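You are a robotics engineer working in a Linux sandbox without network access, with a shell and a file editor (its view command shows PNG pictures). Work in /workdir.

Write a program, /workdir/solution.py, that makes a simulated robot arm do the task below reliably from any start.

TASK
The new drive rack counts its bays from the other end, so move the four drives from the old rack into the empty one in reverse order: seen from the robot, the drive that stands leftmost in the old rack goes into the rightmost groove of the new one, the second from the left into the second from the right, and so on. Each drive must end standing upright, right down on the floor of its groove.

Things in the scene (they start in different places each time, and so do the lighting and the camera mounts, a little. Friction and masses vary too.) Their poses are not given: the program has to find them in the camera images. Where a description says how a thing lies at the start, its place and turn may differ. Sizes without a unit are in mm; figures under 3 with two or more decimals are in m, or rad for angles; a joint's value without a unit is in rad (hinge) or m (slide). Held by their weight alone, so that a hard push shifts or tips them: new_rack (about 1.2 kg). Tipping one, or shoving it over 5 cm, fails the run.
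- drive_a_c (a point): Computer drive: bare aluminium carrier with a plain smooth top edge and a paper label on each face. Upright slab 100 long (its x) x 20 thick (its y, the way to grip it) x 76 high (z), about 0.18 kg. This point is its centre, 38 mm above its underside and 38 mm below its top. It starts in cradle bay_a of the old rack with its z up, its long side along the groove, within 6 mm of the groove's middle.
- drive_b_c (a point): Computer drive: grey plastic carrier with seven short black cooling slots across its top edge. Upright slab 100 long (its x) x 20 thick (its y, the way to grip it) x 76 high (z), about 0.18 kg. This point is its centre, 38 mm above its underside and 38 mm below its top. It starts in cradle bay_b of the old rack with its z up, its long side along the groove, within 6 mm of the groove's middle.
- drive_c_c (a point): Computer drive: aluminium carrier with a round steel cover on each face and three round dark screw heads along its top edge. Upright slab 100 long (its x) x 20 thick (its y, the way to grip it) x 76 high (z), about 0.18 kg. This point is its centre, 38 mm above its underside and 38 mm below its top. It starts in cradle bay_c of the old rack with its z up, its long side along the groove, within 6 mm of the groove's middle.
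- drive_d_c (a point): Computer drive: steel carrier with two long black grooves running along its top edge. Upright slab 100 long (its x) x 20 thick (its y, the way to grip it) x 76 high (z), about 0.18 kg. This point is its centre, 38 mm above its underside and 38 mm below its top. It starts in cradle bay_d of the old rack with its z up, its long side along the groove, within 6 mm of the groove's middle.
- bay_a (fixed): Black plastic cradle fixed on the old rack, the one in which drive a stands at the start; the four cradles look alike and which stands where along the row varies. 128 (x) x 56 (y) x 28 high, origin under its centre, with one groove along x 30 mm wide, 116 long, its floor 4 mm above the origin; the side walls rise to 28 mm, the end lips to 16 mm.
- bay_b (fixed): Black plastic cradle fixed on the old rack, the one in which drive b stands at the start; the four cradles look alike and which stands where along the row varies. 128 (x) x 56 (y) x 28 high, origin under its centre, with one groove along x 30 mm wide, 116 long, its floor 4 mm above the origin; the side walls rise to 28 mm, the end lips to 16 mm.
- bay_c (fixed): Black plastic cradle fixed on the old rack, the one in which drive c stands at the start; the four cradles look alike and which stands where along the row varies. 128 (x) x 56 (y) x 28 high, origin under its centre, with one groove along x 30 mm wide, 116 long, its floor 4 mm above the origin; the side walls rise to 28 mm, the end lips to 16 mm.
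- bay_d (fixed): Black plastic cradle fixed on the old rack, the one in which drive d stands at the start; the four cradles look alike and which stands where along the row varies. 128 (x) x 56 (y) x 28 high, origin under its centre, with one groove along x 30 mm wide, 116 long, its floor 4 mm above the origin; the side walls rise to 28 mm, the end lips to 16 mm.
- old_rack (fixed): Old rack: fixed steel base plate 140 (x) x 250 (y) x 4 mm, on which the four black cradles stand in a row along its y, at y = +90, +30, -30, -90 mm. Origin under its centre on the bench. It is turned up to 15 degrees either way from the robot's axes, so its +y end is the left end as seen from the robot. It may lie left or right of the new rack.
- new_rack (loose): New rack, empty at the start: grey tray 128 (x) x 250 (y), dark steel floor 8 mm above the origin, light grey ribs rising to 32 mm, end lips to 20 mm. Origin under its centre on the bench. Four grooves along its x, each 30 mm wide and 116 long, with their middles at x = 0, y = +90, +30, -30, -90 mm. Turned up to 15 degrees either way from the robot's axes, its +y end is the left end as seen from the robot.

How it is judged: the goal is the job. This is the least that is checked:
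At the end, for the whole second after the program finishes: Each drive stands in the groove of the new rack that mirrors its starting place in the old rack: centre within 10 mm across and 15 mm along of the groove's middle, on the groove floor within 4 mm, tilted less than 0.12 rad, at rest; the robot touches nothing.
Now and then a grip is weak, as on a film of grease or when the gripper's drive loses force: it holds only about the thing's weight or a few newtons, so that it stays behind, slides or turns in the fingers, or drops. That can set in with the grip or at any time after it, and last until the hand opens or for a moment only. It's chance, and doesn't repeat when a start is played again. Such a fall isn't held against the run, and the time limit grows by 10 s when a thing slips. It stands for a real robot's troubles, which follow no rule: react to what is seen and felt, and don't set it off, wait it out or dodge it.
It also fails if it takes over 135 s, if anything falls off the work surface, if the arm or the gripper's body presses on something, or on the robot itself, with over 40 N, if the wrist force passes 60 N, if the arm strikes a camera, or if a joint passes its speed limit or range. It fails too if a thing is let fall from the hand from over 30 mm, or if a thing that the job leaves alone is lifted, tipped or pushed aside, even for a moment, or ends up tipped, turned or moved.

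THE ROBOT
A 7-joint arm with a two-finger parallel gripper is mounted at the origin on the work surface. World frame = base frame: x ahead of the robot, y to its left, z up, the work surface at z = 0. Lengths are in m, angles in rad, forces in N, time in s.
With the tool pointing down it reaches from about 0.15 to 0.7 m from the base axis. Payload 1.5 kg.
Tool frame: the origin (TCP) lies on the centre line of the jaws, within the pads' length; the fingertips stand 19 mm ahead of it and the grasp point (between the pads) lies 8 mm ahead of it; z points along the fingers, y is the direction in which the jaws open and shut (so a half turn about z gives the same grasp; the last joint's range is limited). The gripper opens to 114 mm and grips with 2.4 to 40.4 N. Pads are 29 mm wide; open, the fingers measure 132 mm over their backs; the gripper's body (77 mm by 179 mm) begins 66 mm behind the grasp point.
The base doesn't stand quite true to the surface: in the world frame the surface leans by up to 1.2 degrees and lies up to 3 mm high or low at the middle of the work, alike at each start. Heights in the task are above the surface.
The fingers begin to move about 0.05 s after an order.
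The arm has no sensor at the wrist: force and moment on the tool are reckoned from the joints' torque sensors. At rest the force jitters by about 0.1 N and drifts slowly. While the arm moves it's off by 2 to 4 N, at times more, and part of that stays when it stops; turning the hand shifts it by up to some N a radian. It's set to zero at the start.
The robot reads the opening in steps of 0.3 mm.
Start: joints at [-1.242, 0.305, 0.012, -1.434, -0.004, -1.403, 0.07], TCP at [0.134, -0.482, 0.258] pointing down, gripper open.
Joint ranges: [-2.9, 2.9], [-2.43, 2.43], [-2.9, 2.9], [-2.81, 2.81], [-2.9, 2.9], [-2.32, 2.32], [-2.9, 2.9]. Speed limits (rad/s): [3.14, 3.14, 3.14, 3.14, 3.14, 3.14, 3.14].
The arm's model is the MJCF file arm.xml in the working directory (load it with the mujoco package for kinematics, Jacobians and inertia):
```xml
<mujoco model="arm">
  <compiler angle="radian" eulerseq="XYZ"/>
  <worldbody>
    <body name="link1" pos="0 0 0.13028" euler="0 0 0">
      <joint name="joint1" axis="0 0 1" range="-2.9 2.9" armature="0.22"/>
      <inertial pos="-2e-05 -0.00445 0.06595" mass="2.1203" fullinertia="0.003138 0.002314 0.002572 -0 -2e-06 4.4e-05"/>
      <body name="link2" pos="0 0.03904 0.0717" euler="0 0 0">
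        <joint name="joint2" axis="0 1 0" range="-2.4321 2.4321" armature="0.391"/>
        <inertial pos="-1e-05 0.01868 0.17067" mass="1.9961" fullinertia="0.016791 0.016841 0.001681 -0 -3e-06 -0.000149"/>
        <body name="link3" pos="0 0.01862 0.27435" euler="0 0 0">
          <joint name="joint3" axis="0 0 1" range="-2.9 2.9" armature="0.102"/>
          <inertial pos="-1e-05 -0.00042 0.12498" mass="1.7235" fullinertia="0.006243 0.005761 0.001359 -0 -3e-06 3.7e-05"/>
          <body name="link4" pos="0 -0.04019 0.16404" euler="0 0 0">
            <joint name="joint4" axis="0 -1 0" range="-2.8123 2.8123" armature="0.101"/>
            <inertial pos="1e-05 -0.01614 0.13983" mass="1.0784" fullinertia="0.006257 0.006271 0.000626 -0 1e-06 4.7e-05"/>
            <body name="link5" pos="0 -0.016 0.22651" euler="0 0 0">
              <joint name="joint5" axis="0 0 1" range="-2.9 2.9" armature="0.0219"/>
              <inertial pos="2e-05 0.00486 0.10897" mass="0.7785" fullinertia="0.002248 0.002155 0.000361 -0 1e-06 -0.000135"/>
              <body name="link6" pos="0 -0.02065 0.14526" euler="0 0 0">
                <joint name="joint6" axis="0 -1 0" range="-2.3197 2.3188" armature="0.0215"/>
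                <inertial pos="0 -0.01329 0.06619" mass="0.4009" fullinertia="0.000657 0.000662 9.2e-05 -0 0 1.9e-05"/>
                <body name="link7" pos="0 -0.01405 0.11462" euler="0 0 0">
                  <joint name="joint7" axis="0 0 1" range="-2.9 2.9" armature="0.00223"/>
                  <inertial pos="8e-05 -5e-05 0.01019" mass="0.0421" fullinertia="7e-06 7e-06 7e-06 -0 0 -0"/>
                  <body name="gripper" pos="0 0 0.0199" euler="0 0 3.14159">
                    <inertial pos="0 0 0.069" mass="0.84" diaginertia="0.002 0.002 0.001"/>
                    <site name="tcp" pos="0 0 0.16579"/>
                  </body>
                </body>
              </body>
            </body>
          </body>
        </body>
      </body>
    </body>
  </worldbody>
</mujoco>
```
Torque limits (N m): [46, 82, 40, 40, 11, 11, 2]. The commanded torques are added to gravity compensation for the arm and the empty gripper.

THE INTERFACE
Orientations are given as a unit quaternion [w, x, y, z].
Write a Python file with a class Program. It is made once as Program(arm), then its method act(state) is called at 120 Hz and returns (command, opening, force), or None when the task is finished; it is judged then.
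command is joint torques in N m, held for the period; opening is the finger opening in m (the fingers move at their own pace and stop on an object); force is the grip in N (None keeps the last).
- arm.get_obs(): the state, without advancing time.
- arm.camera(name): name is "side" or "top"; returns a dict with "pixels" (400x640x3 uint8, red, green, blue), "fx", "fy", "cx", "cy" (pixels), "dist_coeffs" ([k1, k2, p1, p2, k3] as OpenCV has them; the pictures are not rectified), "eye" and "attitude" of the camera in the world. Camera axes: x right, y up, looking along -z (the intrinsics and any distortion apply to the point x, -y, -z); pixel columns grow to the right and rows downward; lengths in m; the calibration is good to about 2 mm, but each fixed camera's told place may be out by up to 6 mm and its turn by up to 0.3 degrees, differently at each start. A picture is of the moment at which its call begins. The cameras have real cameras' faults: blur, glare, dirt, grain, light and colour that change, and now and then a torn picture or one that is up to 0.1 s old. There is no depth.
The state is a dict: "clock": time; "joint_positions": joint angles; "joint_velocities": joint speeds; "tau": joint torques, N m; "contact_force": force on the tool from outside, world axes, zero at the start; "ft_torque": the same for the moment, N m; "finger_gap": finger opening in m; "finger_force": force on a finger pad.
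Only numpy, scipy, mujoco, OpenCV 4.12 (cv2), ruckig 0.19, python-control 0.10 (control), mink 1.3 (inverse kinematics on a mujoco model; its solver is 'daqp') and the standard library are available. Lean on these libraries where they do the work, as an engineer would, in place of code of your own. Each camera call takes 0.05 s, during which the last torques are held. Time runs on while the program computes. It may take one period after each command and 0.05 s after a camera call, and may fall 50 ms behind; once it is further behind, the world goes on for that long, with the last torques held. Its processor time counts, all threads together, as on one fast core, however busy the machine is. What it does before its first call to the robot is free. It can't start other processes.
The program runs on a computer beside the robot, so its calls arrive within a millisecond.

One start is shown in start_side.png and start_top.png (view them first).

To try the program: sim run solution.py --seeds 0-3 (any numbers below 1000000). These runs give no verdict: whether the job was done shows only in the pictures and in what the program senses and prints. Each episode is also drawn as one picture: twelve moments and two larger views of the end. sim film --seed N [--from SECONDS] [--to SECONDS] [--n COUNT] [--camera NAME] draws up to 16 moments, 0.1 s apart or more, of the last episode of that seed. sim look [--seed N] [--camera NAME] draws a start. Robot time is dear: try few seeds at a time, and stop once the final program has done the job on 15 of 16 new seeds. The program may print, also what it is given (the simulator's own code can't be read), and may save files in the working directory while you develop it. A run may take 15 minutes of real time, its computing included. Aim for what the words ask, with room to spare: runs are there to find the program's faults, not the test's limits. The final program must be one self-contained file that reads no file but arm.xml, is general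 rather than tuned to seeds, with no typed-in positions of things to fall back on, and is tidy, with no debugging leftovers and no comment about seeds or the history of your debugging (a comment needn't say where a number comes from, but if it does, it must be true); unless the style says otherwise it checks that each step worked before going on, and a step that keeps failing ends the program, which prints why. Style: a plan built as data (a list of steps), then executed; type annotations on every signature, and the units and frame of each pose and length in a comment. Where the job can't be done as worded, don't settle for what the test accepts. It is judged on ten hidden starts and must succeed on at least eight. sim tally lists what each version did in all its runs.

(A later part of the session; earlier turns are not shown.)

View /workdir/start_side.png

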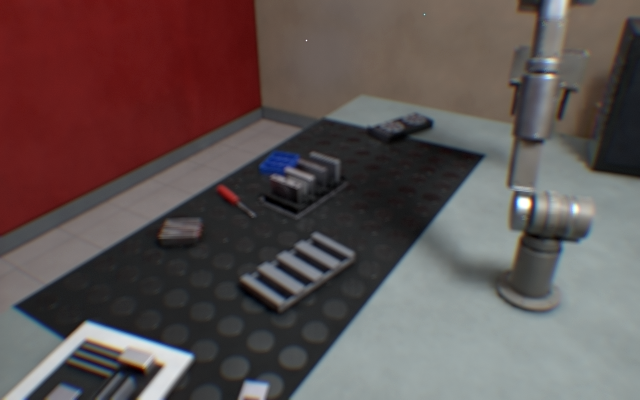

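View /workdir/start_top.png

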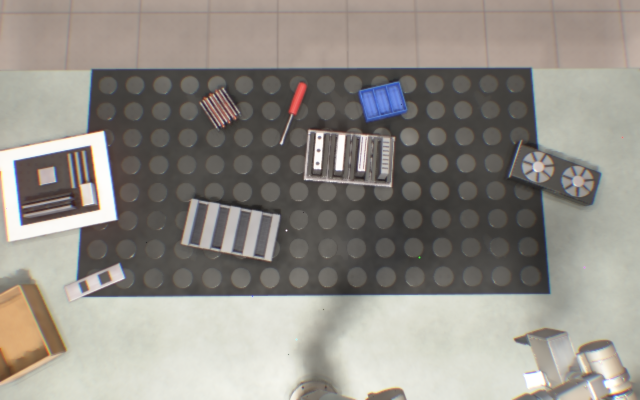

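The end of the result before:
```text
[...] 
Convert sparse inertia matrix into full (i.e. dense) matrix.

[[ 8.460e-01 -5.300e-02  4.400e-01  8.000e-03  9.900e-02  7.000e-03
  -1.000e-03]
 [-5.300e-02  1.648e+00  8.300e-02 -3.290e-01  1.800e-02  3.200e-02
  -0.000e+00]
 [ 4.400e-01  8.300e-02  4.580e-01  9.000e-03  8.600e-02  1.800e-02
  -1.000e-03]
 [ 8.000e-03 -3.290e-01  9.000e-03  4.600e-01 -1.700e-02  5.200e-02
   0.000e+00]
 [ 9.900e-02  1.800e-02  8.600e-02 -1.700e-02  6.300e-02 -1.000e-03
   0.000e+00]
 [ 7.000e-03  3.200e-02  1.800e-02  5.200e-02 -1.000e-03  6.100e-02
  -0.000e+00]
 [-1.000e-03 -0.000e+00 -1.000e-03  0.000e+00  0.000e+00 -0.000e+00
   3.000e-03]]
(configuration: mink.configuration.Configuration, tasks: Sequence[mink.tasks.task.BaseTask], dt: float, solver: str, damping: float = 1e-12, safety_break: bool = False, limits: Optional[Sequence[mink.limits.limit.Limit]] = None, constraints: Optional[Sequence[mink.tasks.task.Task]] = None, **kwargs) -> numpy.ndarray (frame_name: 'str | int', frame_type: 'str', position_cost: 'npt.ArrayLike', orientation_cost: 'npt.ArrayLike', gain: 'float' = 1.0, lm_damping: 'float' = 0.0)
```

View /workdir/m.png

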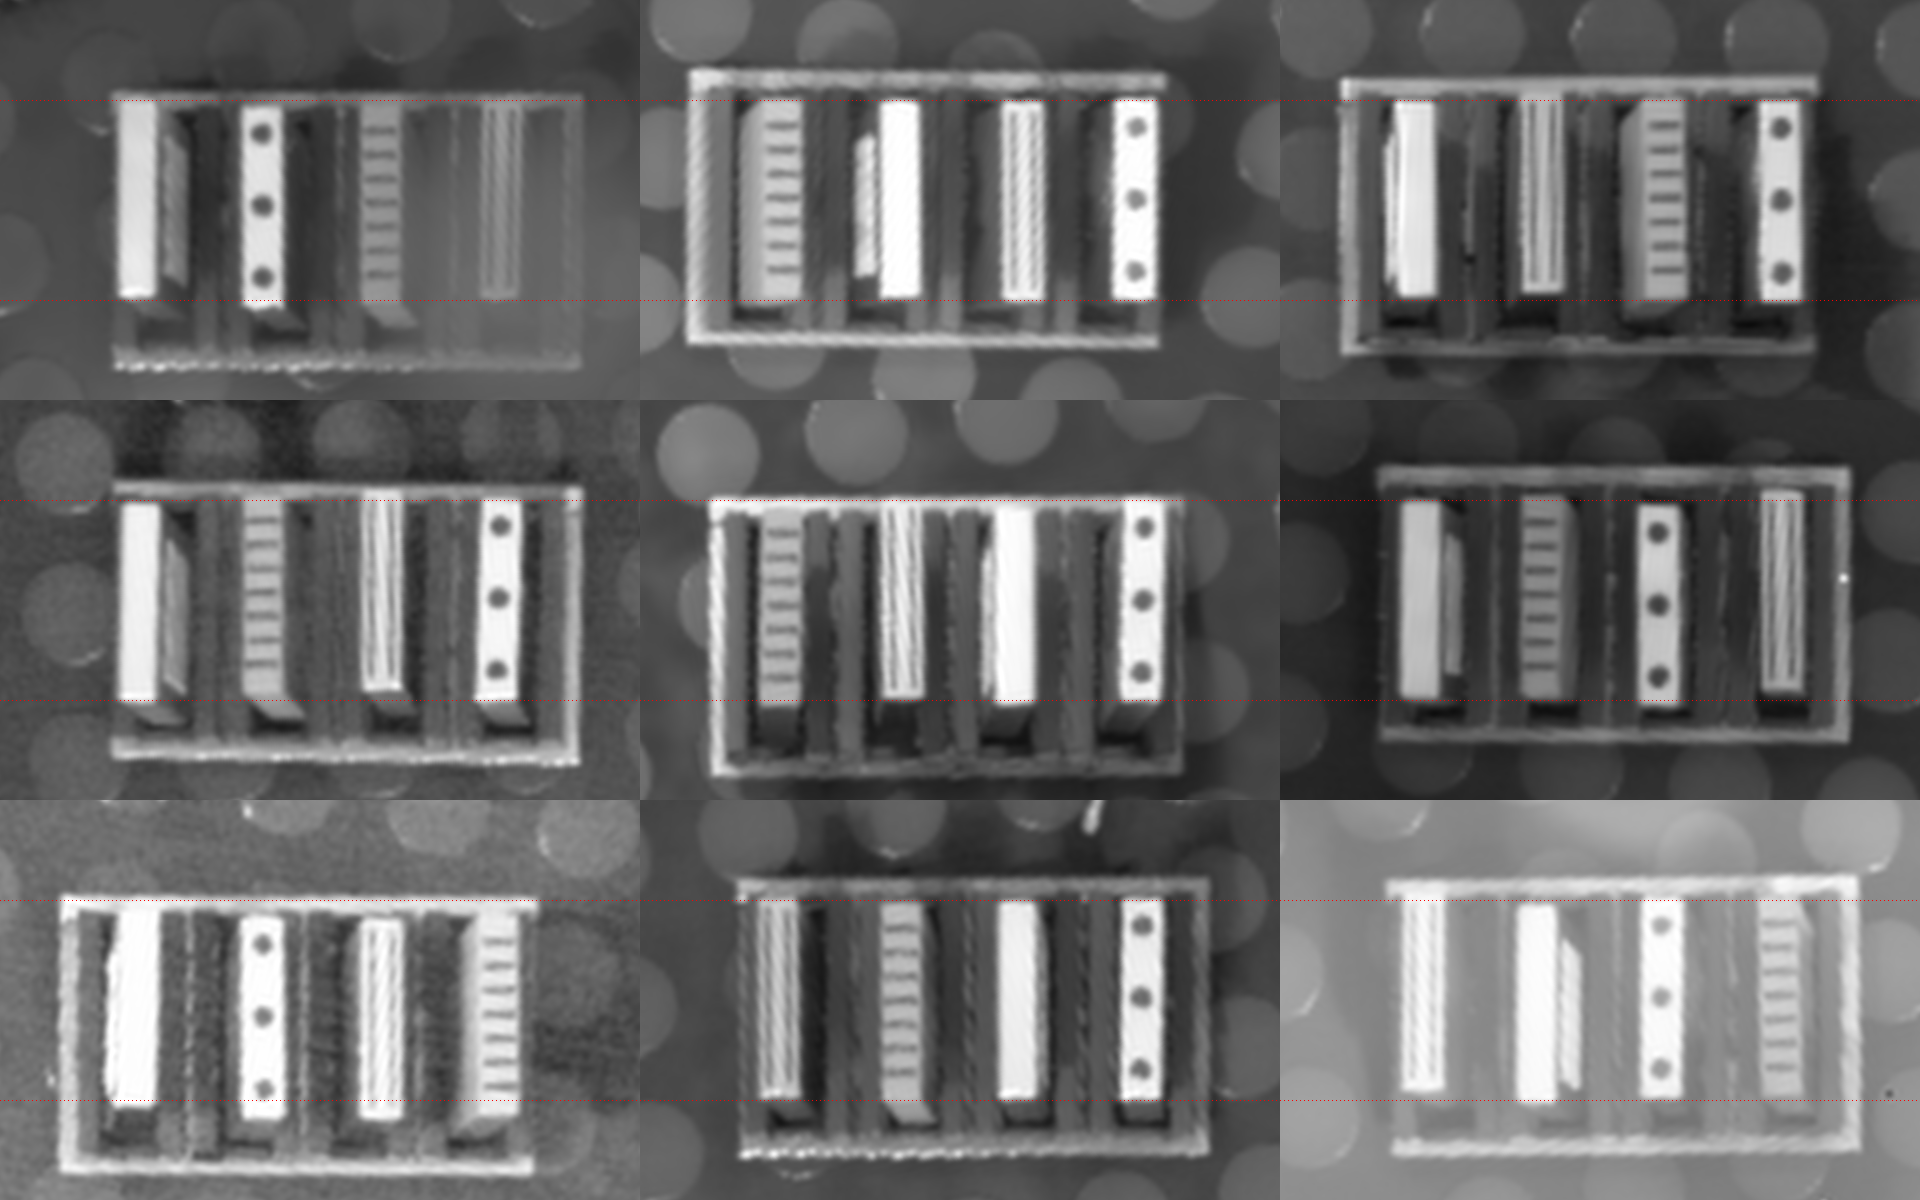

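```bash
cd /workdir; cat > parts/c_arm.py <<'E'

# ---------------------------------------------------------------- arm

class Hand:
    """Leads the downward-pointing hand along smooth paths and turns them into joint torques.

    A hand pose is [x, y, z, yaw]: the point between the fingertips (m) and the turn about z (rad), world frame.
    """

    TIP = 0.019  # m from the TCP to the fingertips
    BANDWIDTH = 30.0  # rad/s
    TORQUE_LIMITS = np.array([46.0, 82.0, 40.0, 40.0, 11.0, 11.0, 2.0])  # N m
    TRIM_LIMITS = np.array([4.0, 6.0, 3.0, 4.0, 1.2, 1.2, 0.3])  # N m, on the integral term
    FRICTION = np.zeros(7)  # N m

    def __init__(self) -> None:
        self.model = mujoco.MjModel.from_xml_path("arm.xml")
        self.data = mujoco.MjData(self.model)
        self.reference = mink.Configuration(self.model)
        self.tool_task = mink.FrameTask("tcp", "site", position_cost=1.0, orientation_cost=0.3)
        self.elbow_task = mink.PostureTask(self.model, cost=np.array([0, 0, 0.02, 0, 0, 0, 0]), gain=0.05)
        self.elbow_task.set_target(np.zeros(7))
        self.limits = [mink.ConfigurationLimit(self.model, min_distance_from_limits=0.05),
                       mink.VelocityLimit(self.model, {f"joint{i + 1}": 2.2 for i in range(7)})]
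        self.planner = ruckig.Ruckig(4, DT)
        self.path, self.sample = ruckig.InputParameter(4), ruckig.OutputParameter(4)
        self.path.synchronization = ruckig.Synchronization.Phase
        self.arrived = True
        self.lean, self.wanted_lean = np.zeros(3), np.zeros(3)  # rad, rotation vectors in the world frame
        self.speeds, self.trim = np.zeros(7), np.zeros(7)  # rad/s; N m
        self.opening, self.grip = 0.114, 40.0  # m; N
        self.forces: deque[Array] = deque(maxlen=24)  # N, world frame
        self.state: dict[str, Any] = {}
        self.tip = np.zeros(3)  # m, world frame

    def sense(self, state: dict[str, Any]) -> None:
        first = not self.state
        self.state = state
        self.forces.append(np.asarray(state["contact_force"]))
        self.data.qpos[:] = state["joint_positions"]
        mujoco.mj_fwdPosition(self.model, self.data)
        axes = self.data.site("tcp").xmat.reshape(3, 3)
        self.tip = self.data.site("tcp").xpos + self.TIP * axes[:, 2]
        if first:
            self.reference.update(self.data.qpos.copy())
            self.path.current_position = [*self.tip, np.arctan2(axes[1, 0], axes[0, 0])]
            self.lean = np.cross(axes[:, 2], (0.0, 0.0, 1.0))
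            self.aim(self.pose, 0.1)

    @property
    def pose(self) -> Array:
        """The hand pose that is commanded at this moment."""
        return np.array(self.path.current_position)

    def force(self, periods: int = 4) -> Array:
        """Force on the tool (N, world frame), averaged over the last periods."""
        return np.mean(list(self.forces)[-periods:], axis=0)

    def aim(self, pose: Array, speed: float, acceleration: float = 0.8) -> None:
        """Head for a hand pose, with limits in m/s and m/s^2 on each world axis."""
        self.path.target_position = list(pose)
        self.path.max_velocity = [speed] * 3 + [1.2]
        self.path.max_acceleration = [acceleration] * 3 + [3.0]
        self.path.max_jerk = [8.0 * acceleration] * 3 + [20.0]
        self.arrived = False

    def torques(self) -> Array:
        """Advance the path by one period; the joint torques (N m) that follow it."""
        self.arrived = self.planner.update(self.path, self.sample) == ruckig.Result.Finished
        self.sample.pass_to_input(self.path)
        self.lean += 0.03 * (self.wanted_lean - self.lean)
        pose = self.pose
        turn = mink.SO3.exp(self.lean) @ mink.SO3.from_rpy_radians(np.pi, 0.0, pose[3])
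        tcp = pose[:3] - self.TIP * turn.as_matrix()[:, 2]
        self.tool_task.set_target(mink.SE3.from_rotation_and_translation(turn, tcp))
        error = self.reference.q - self.state["joint_positions"]
        speeds = mink.solve_ik(self.reference, [self.tool_task, self.elbow_task], DT, "daqp",
                               damping=1e-5, limits=self.limits)
        self.reference.integrate_inplace(speeds, DT)

        w = self.BANDWIDTH
        inertia = np.zeros((7, 7))
        mujoco.mj_fullM(self.model, self.data, inertia)
        spring = inertia @ (w * w * error)
        damper = inertia @ (1.6 * w * ((speeds + self.speeds) / 2 - self.state["joint_velocities"]))
        drive = inertia @ np.clip((speeds - self.speeds) / DT, -10.0, 10.0) + self.FRICTION * np.tanh(speeds / 0.01)
        self.trim = np.clip(self.trim + 5.0 * DT * spring, -self.TRIM_LIMITS, self.TRIM_LIMITS)
        self.speeds = speeds
        return np.clip(spring + damper + drive + self.trim, -self.TORQUE_LIMITS, self.TORQUE_LIMITS)

    def wait(self, seconds: float) -> Job[None]:
        for _ in range(round(seconds / DT)):
            yield

E
cat > parts/t1.py <<'E'
import pickle,time
class Program:
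    def __init__(s,arm):
        s.arm=arm; s.h=Hand(); s.job=s.run(); s.log=[]
    def go(s,p,v):
        s.h.aim(np.array(p),v); yield
        while not s.h.arrived: yield
        yield from s.h.wait(.5)
    def run(s):
        h=s.h
        yield from h.wait(.3)
        h.opening=.05
        yield from s.go([.36,0,.15,0],.4)
        yield from s.go([.36,0.3,.15,-1.0],.3)
        for n in('side','top'): cv2.imwrite(f'g_{n}.png',s.arm.camera(n)['pixels'][...,::-1]); yield from h.wait(.1)
        h.opening=0
        yield from s.go([.38,0,.15,0],.2)
        yield from s.go([.42,0,.15,0],.02)
        yield from s.go([.42,0.04,.15,0],.02)
        yield from s.go([.42,0.04,.02,0],.2)
        f=h.force(20); h.aim(np.array([.42,.04,-.015,0]),.015); yield
        while not h.arrived and (h.force()-f)[2]<8: yield
        print(h.tip,h.pose)
        yield from s.go([.42,0.04,.05,0],.1)
    def act(s,st):
        t=time.process_time()
        h=s.h; h.sense(st)
        try: next(s.job)
        except StopIteration:
            pickle.dump(s.log,open('log.pkl','wb')); return None
        p=h.pose;qr=h.reference.q.copy()
        u=h.torques()
        s.log.append(dict(st,u=u,tip=h.tip,ref=p,qr=qr,sp=h.speeds,cpu=time.process_time()-t))
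        return u,h.opening,h.grip
E
cat parts/[a-c]_*.py parts/t1.py > t.py; sim run t.py --seeds 0; cat > pl.py <<'E'
import pickle,numpy as np,sys,cv2
L=pickle.load(open(sys.argv[1],'rb'));G=lambda k:np.array([l[k] for l in L])
if len(sys.argv)>2: L=[l for l in L if float(sys.argv[2])<l['clock']<float(sys.argv[3])]
t=G('clock')
def plot(y,name,W=1800,H=230):
    y=y.reshape(len(t),-1);im=np.full((H,W,3),255,np.uint8);lo,hi=y.min(),y.max()+1e-6
    X=lambda t:60+(t-t0)/(t1-t0)*(W-70);Y=lambda v:H-15-(v-lo)/(hi-lo)*(H-30);t0,t1=t[0],t[-1]
    st=10**np.floor(np.log10((hi-lo)/2.5)); st*=2 if (hi-lo)/st>12 else 1
    for v in np.arange(np.ceil(lo/st)*st,hi,st): cv2.line(im,(60,int(Y(v))),(W,int(Y(v))),(220,)*3);cv2.putText(im,'%.3g'%round(v,6),(2,int(Y(v))+4),0,.4,(0,0,0))
    for v in np.arange(np.ceil(t0),t1,1 if t1-t0<50 else 5): cv2.line(im,(int(X(v)),0),(int(X(v)),H),(220,)*3);cv2.putText(im,'%d'%v,(int(X(v)),H-2),0,.4,(0,0,0))
    for c,col in zip(y.T,[(0,0,255),(0,160,0),(255,0,0),(0,170,220),(200,0,200),(200,180,0),(0,0,0)]): cv2.polylines(im,[np.int32(np.c_[X(t),Y(c)])],False,col,1,cv2.LINE_AA)
    cv2.putText(im,name,(70,15),0,.55,(0,0,0));return im
cv2.imwrite('m.png',np.vstack([plot(G('tip')*1e3,'tip'),plot((G('tip')-G('ref')[:,:3])*1e3,'err mm'),plot((G('qr')-G('joint_positions'))*1e3,'qerr'),plot(G('contact_force'),'F'),plot(G('ft_torque'),'T'),plot(G('u'),'u'),plot(np.c_[np.minimum(G('finger_gap')*1e3,55),G('finger_force')],'finger')]))
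print(G('cpu').mean(),G('cpu').max(),np.diff(t).max())
E
python pl.py log.pkl; ls pics
```

View /workdir/m.png

```text
seed 0: ran (18.43 s, 0.05 s of it while the program computed)
  peaks (forces smoothed over 0.04 s; joint_speed as a share of its limit): {'wrist_N': 12.52, 'joint_speed': 0.77}
  printed:
    [ 0.41964334  0.03791975 -0.00316364] [ 4.20000000e-01  4.00000000e-02 -4.39881562e-03 -1.05482183e-31]
seed 0 drawn, picture: /workdir/pics/film_15_0.png
1 run
2.817154072620241e-05 0.010158249999999924 0.058400000000000674
film_15_0.png
look_1.png
look_10.png
look_11.png
look_12.png
look_2.png
look_3.png
look_4.png
look_5.png
look_6.png
look_7.png
look_8.png
look_9.png
```

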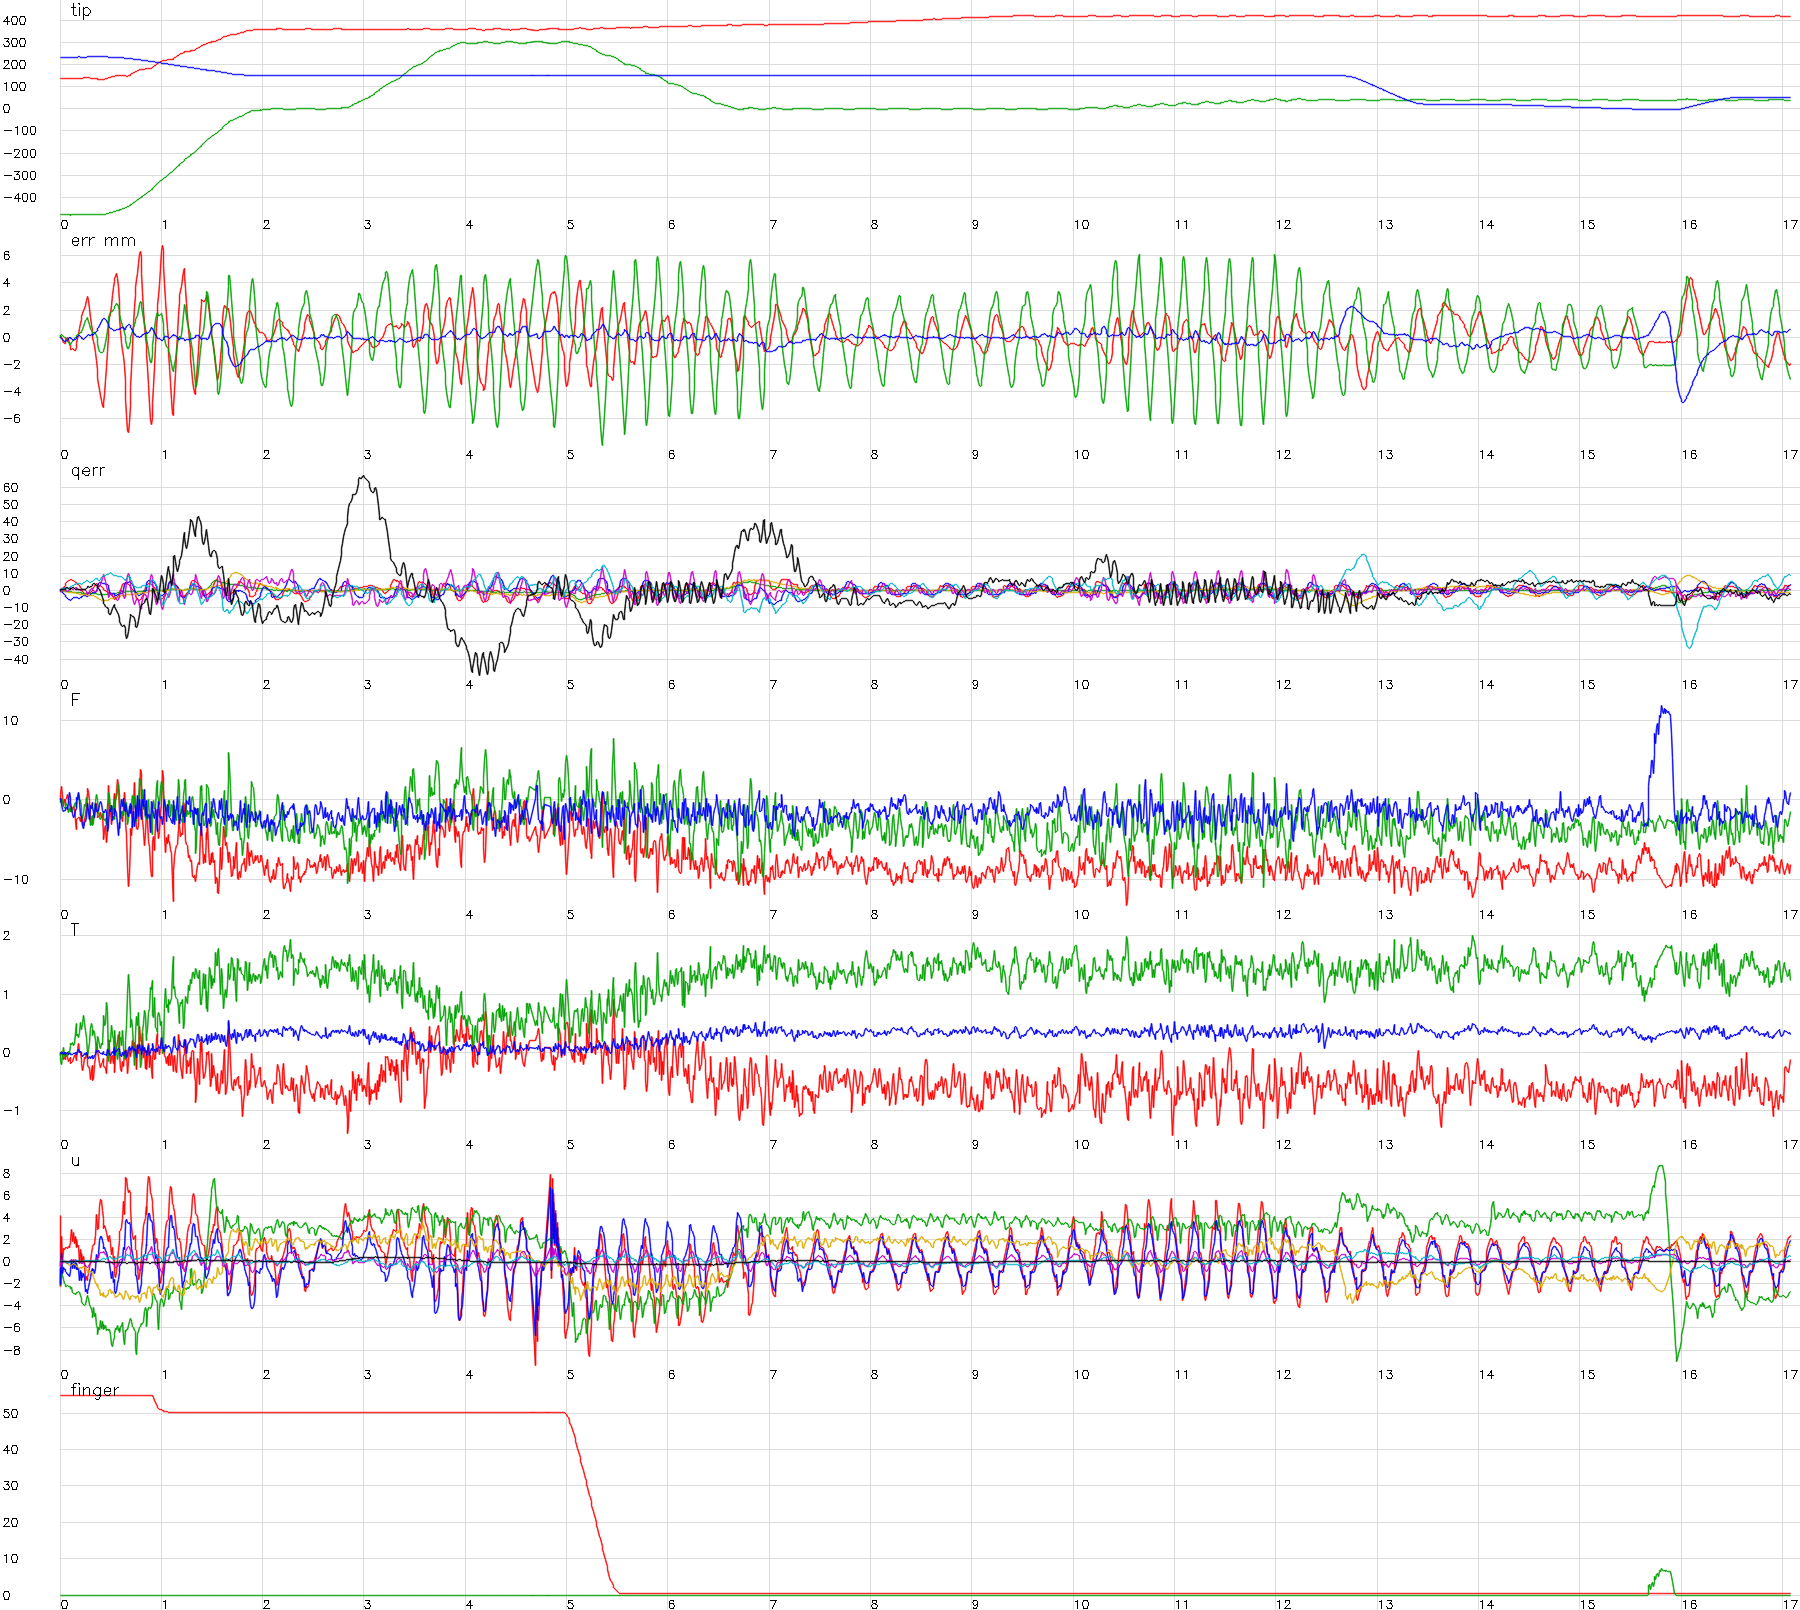

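```bash
cd /workdir; cat > id.py <<'E'
import pickle,numpy as np,mujoco
from scipy import signal
np.set_printoptions(precision=3,suppress=True,linewidth=170)
L=pickle.load(open('log.pkl','rb'));L=[l for l in L if 5.1<l['clock']<15.5];G=lambda k:np.array([l[k] for l in L])
q,v,u,tau=G('joint_positions'),G('joint_velocities'),G('u'),G('tau');dt=1/120
print(np.unique(np.diff(G('clock')).round(4)))
vq=np.gradient(q,dt,axis=0);a=np.gradient(vq,dt,axis=0)
m=mujoco.MjModel.from_xml_path('arm.xml');d=mujoco.MjData(m);Ma=np.zeros_like(q);g=Ma.copy()
for i in range(len(q)):
    d.qpos[:]=q[i];mujoco.mj_forward(m,d);mujoco.mj_mulM(m,d,Ma[i],a[i]);g[i]=d.qfrc_bias
for j in range(7):
    print('j',j+1,'v vs dq,ddq',np.linalg.lstsq(np.c_[vq[:,j],a[:,j]*1e-3],v[:,j])[0], 'res',np.std(v[:,j]-vq[:,j]).round(3))
    for k in range(0,5):
        A=np.c_[Ma[:,j],np.tanh(v[:,j]/.005),v[:,j],np.ones(len(q))][10:];y=np.roll(u[:,j],k)[10:]
        c=np.linalg.lstsq(A,y)[0];print('    ',k,c,np.std(A@c-y).round(3))
for i in range(680,715): print(i,np.r_[1e3*(q[i,[0,2]]-q[680,[0,2]]),vq[i,0],v[i,0],vq[i,2],v[i,2],u[i,0],Ma[i,0],(tau-g)[i,0],u[i,2],Ma[i,2],(tau-g)[i,2]])
E
python id.py; python -c "
import cv2,numpy as np
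cv2.imwrite('m.png',cv2.resize(np.vstack([cv2.imread('g_side.png'),cv2.imread('g_top.png')]),None,fx=2,fy=2,interpolation=2))"
```

View /workdir/m.png

View /workdir/pics/film_15_0.png

```text
[0.008 0.008]
j 1 v vs dq,ddq [0.851 1.069] res 0.065
     0 [0.822 0.922 1.627 0.079] 0.876
     1 [0.77  1.142 1.383 0.061] 0.857
     2 [0.674 1.335 1.241 0.05 ] 0.975
     3 [0.563 1.482 1.143 0.042] 1.124
     4 [0.436 1.586 1.073 0.035] 1.284
j 2 v vs dq,ddq [ 0.978 -2.888] res 0.008
     0 [0.656 2.474 7.057 1.574] 1.45
     1 [0.571 2.517 7.02  1.553] 1.44
     2 [0.406 2.525 7.135 1.546] 1.449
     3 [0.3   2.513 7.325 1.543] 1.457
     4 [0.246 2.505 7.474 1.538] 1.464
j 3 v vs dq,ddq [0.031 0.131] res 0.078
     0 [ 0.972  0.794 -8.7    0.018] 0.679
     1 [ 0.899  1.064 -0.827  0.011] 0.723
     2 [0.784 1.249 8.241 0.006] 0.841
     3 [ 0.646  1.388 13.984  0.002] 0.982
     4 [ 0.488  1.555 14.362 -0.   ] 1.12
j 4 v vs dq,ddq [ 0.957 -1.469] res 0.014
     0 [0.584 1.684 2.281 0.171] 0.681
     1 [0.533 1.705 2.274 0.171] 0.658
     2 [0.391 1.702 2.384 0.175] 0.66
     3 [0.277 1.695 2.503 0.179] 0.661
     4 [0.221 1.676 2.655 0.182] 0.671
j 5 v vs dq,ddq [ 0.028 -0.875] res 0.156
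     0 [0.636 0.286 0.946 0.025] 0.217
     1 [0.649 0.309 4.028 0.025] 0.199
     2 [0.581 0.341 6.737 0.025] 0.212
     3 [0.469 0.39  7.618 0.026] 0.23
     4 [0.356 0.372 8.438 0.026] 0.249
j 6 v vs dq,ddq [ 0.663 -0.056] res 0.086
     0 [ 0.596  0.262  0.944 -0.014] 0.149
     1 [ 0.542  0.284  0.927 -0.017] 0.141
     2 [ 0.439  0.302  0.918 -0.019] 0.142
     3 [ 0.322  0.312  0.919 -0.02 ] 0.147
     4 [ 0.209  0.316  0.923 -0.021] 0.152
j 7 v vs dq,ddq [ 0.67  -1.199] res 0.221
     0 [0.407 0.053 0.216 0.001] 0.03
     1 [0.35  0.055 0.214 0.001] 0.029
     2 [0.23  0.056 0.214 0.   ] 0.03
     3 [0.116 0.057 0.213 0.   ] 0.029
     4 [0.05  0.056 0.213 0.   ] 0.029
680 [0.    0.    0.112 0.096 0.015 0.    3.498 2.5   4.855 2.433 2.182 4.19 ]
681 [ 1.001  0.263  0.13   0.102  0.035 -0.     2.663  1.591  4.075  1.87   1.625  3.779]
682 [ 2.172  0.583  0.136  0.115  0.048 -0.001  1.709  0.374  3.597  1.268  1.175  3.853]
683 [ 3.274  1.067  0.109  0.119  0.099  0.006  0.681 -0.014  2.467  0.429  1.38   2.676]
684 [3.991 2.228 0.088 0.093 0.193 0.    0.805 0.842 2.654 0.167 1.546 1.95 ]
685 [ 4.733  4.286  0.102  0.071  0.253 -0.     0.755  2.203  3.174 -0.204 -0.588  2.152]
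686 [ 5.698  6.439  0.229  0.062  0.094  0.     0.184  2.039  2.168 -0.876 -2.347  1.51 ]
687 [ 8.556  5.851  0.289  0.047 -0.022  0.    -0.571 -1.692  1.483 -1.241 -0.862  0.341]
688 [10.516  6.072  0.167  0.027  0.078 -0.    -1.032 -4.391  1.09  -1.502 -0.554 -0.192]
689 [11.343  7.159  0.09   0.046  0.083 -0.    -2.547 -4.23  -1.251 -2.58  -2.472 -0.425]
690 [12.009  7.461  0.059  0.055  0.022  0.    -3.502 -4.693 -2.327 -3.297 -3.69  -1.472]
691 [12.323  7.524  0.021  0.034  0.001  0.001 -3.233 -4.93  -1.647 -3.304 -3.956 -1.658]
692 [12.366  7.478  0.005  0.015 -0.016  0.    -2.585 -4.173 -1.677 -2.989 -3.577 -1.934]
693 [12.411  7.252 -0.012  0.006 -0.041 -0.    -2.01  -3.697 -1.402 -2.603 -2.962 -1.732]
694 [12.174  6.792 -0.044 -0.001 -0.075 -0.    -1.178 -3.361 -0.546 -2.014 -1.881 -1.029]
695 [11.678  6.001 -0.102  0.    -0.063 -0.017 -0.024 -2.723 -0.212 -0.987 -0.477 -0.483]
696 [10.479  5.741 -0.166  0.    -0.014 -0.018  0.969 -1.757  0.881 -0.409 -0.078  0.356]
697 [ 8.917  5.76  -0.196  0.001 -0.006 -0.     1.742  0.939  1.654 -0.232 -0.816  0.682]
698 [ 7.205  5.641 -0.1    0.008 -0.124 -0.     2.675  3.853  2.144  0.239 -1.392  1.305]
699 [ 7.254  3.685  0.038  0.015 -0.26   0.     3.302  2.642  3.207  0.952 -0.489  1.472]
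700 [ 7.839  1.306  0.043  0.056 -0.232  0.     2.773  0.649  2.544  1.204  1.655  2.206]
701 [ 7.972 -0.175  0.01   0.059 -0.121  0.     3.511  1.704  3.728  2.017  3.254  2.555]
702 [ 7.998 -0.719  0.012  0.03  -0.032  0.     5.142  3.619  5.339  3.143  3.723  3.076]
703 [ 8.169 -0.703  0.047  0.03   0.028 -0.     5.676  4.193  6.294  3.586  3.148  4.616]
704 [ 8.78  -0.255  0.085  0.059  0.033  0.     4.939  3.275  5.641  3.261  2.055  5.085]
705 [ 9.591 -0.155  0.099  0.092 -0.005 -0.     4.001  2.814  4.95   2.851  2.201  5.06 ]
706 [10.437 -0.331  0.1    0.103 -0.007 -0.     3.405  2.57   4.395  2.606  2.583  4.103]
707 [11.257 -0.267  0.106  0.094  0.016 -0.     3.215  2.102  4.452  2.418  2.285  3.944]
708 [12.203 -0.07   0.12   0.097  0.044 -0.     2.65   1.67   4.383  2.012  1.897  4.166]
709 [13.251  0.473  0.121  0.104  0.075  0.007  1.682  0.548  3.665  1.243  1.344  3.862]
710 [14.223  1.183  0.096  0.102  0.145  0.016  0.784  0.296  2.953  0.356  1.432  2.929]
711 [14.851  2.881  0.086  0.079  0.235 -0.001  1.032  1.513  2.41   0.316  0.686  1.542]
712 [15.661  5.096  0.157  0.072  0.188  0.     0.473  1.981  2.726 -0.362 -1.489  2.272]
713 [17.46   6.014  0.251  0.064  0.038  0.001 -0.366  0.519  1.94  -1.026 -1.562  1.324]
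714 [19.836  5.737  0.238  0.037  0.023 -0.001 -0.6   -2.223  1.819 -1.217 -0.376  0.64 ]
```

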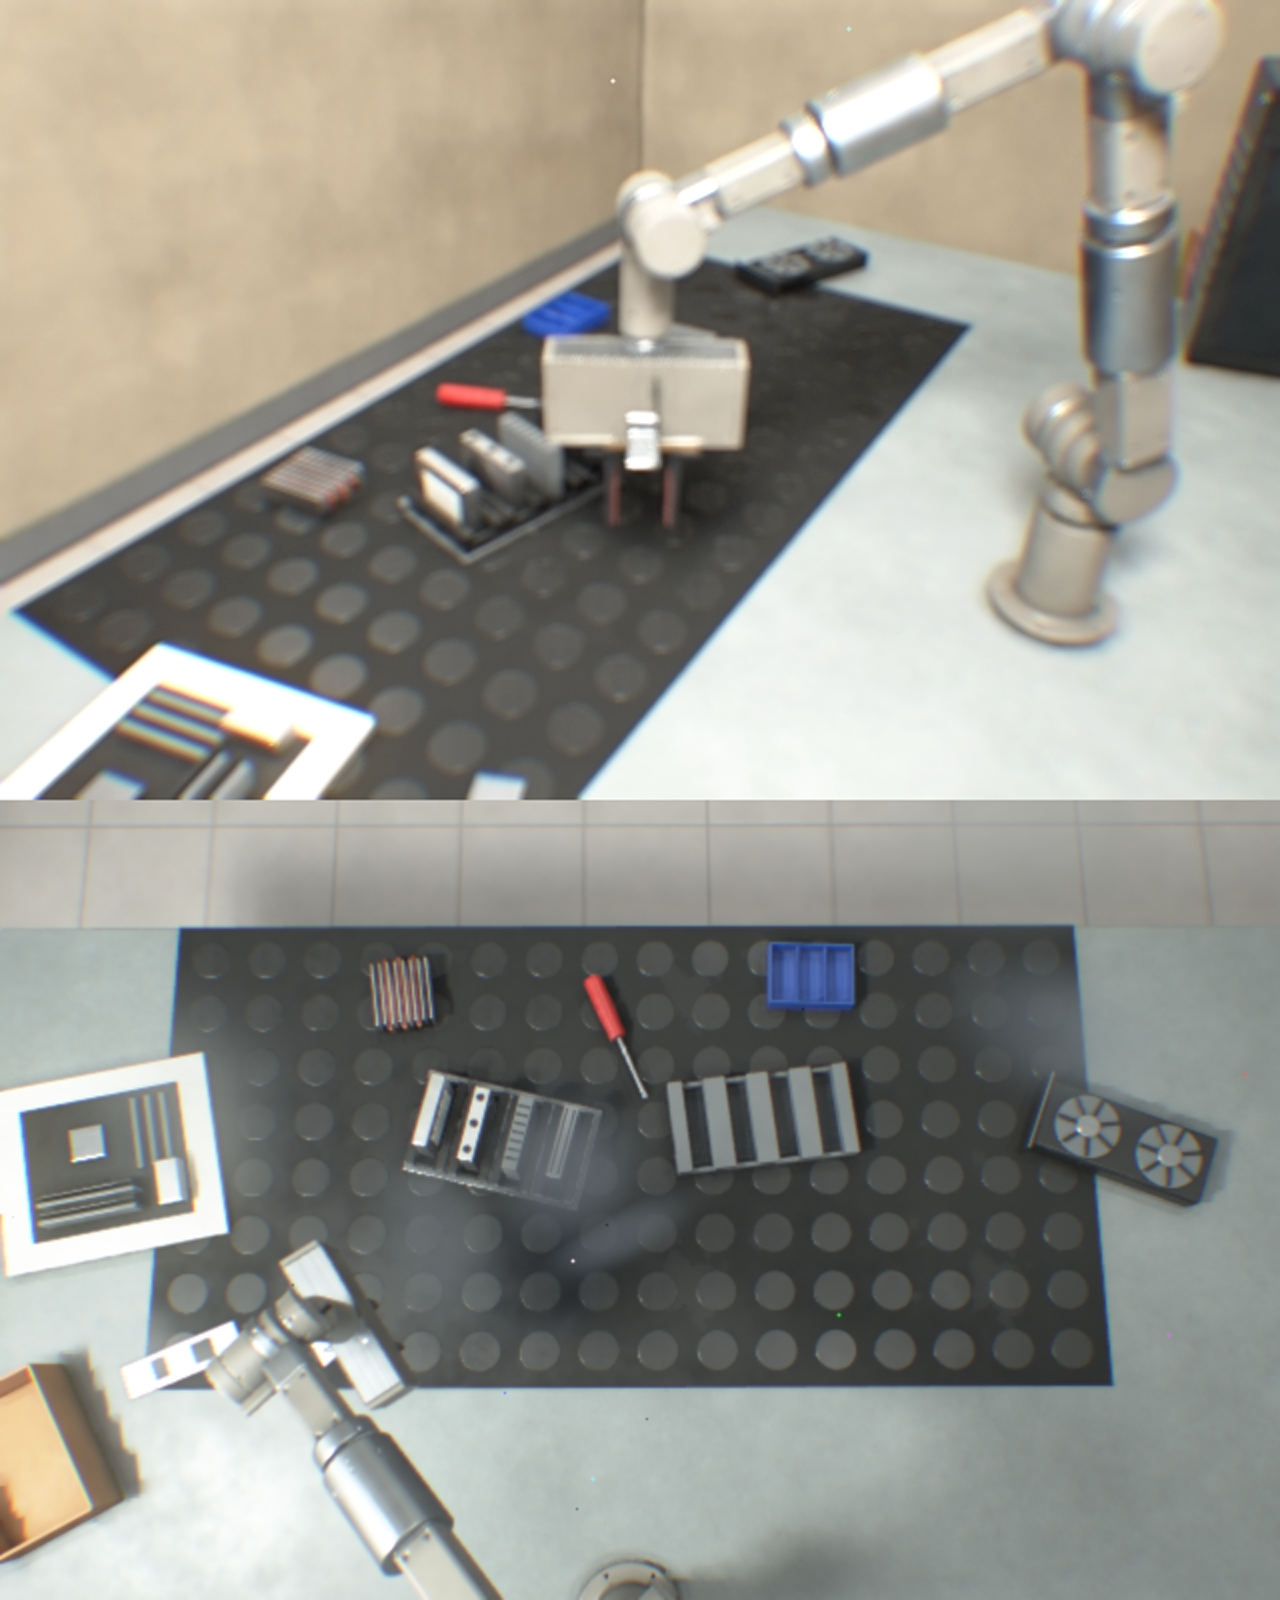

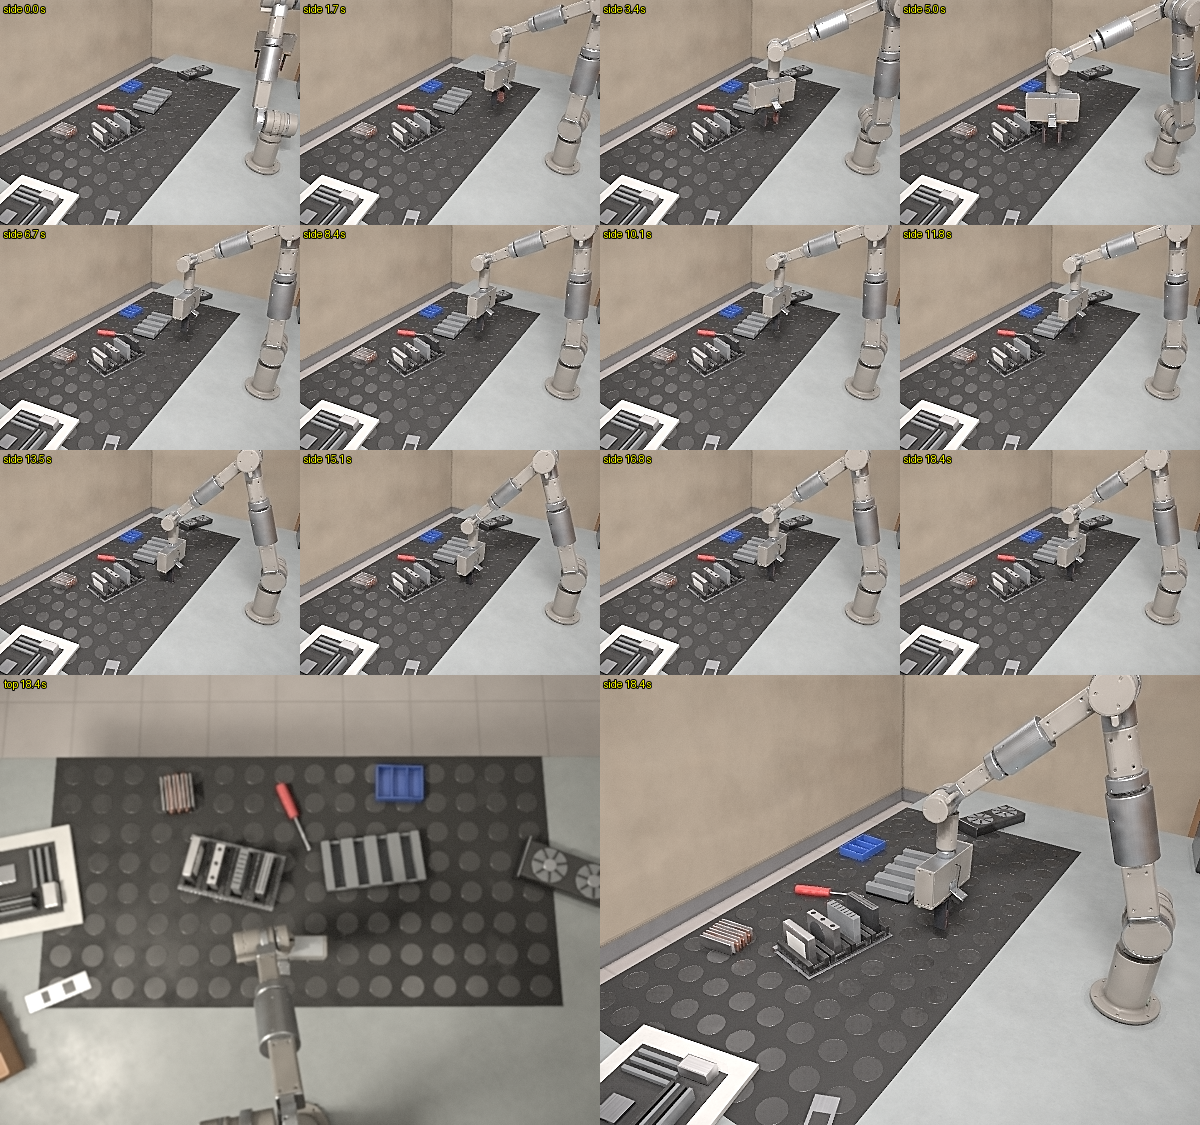

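```bash
cd /workdir; python - <<'E'
s=open('parts/c_arm.py').read()
s=s.replace("FRICTION = np.zeros(7)","FRICTION = np.array([0.9, 2.4, 0.8, 1.4, 0.25, 0.25, 0.05])")
s=s.replace("""        first = not self.state
""","""        first = not self.state
        if first:
            self.motors = np.array(state["joint_positions"])
        else:
            step = state["clock"] - self.state["clock"]
            self.motors += step * (state["joint_velocities"] + self.state["joint_velocities"]) / 2
            self.motors += min(1.0, 2.5 * step) * (state["joint_positions"] - self.motors)
""")
s=s.replace('self.reference.q - self.state["joint_positions"]','self.reference.q - self.motors')
a=s.index("        w = self.BANDWIDTH");b=s.index("        drive = ")
s=s[:a]+"""        inertia = np.zeros((7, 7))
        mujoco.mj_fullM(self.model, self.data, inertia)
        spring = self.STIFFNESS * error
        damper = self.DAMPING * ((speeds + self.speeds) / 2 - self.state["joint_velocities"])
"""+s[b:]
s=s.replace("    BANDWIDTH = 30.0  # rad/s\n","""    STIFFNESS = np.array([800.0, 1400.0, 400.0, 500.0, 80.0, 80.0, 8.0])  # N m/rad
    DAMPING = np.array([26.0, 45.0, 12.0, 14.0, 2.4, 2.4, 0.22])  # N m s/rad
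""")
open('parts/c_arm.py','w').write(s)
s=open('pl.py').read()
s=s.replace("plot(G('ft_torque'),'T')","plot((G('joint_positions')-G('mot'))*1e3,'q-mot')")
open('pl.py','w').write(s)
E
sed -i 's/u=u,/u=u,mot=h.motors.copy(),/' parts/t1.py
cat parts/[a-c]_*.py parts/t1.py > t.py; sim run t.py --seeds 0; python pl.py log.pkl
```

View /workdir/m.png

```text
seed 0: ran (18.48 s, 0.07 s of it while the program computed)
  peaks (forces smoothed over 0.04 s; joint_speed as a share of its limit): {'wrist_N': 12.96, 'joint_speed': 0.65}
  printed:
    [ 0.42033351  0.0401975  -0.0032088 ] [ 4.20000000e-01  4.00000000e-02 -4.64881562e-03 -1.05763919e-31]
seed 0 drawn, picture: /workdir/pics/film_16_0.png
1 run
3.3877192552670526e-05 0.013405149999999977 0.058400000000000674
```

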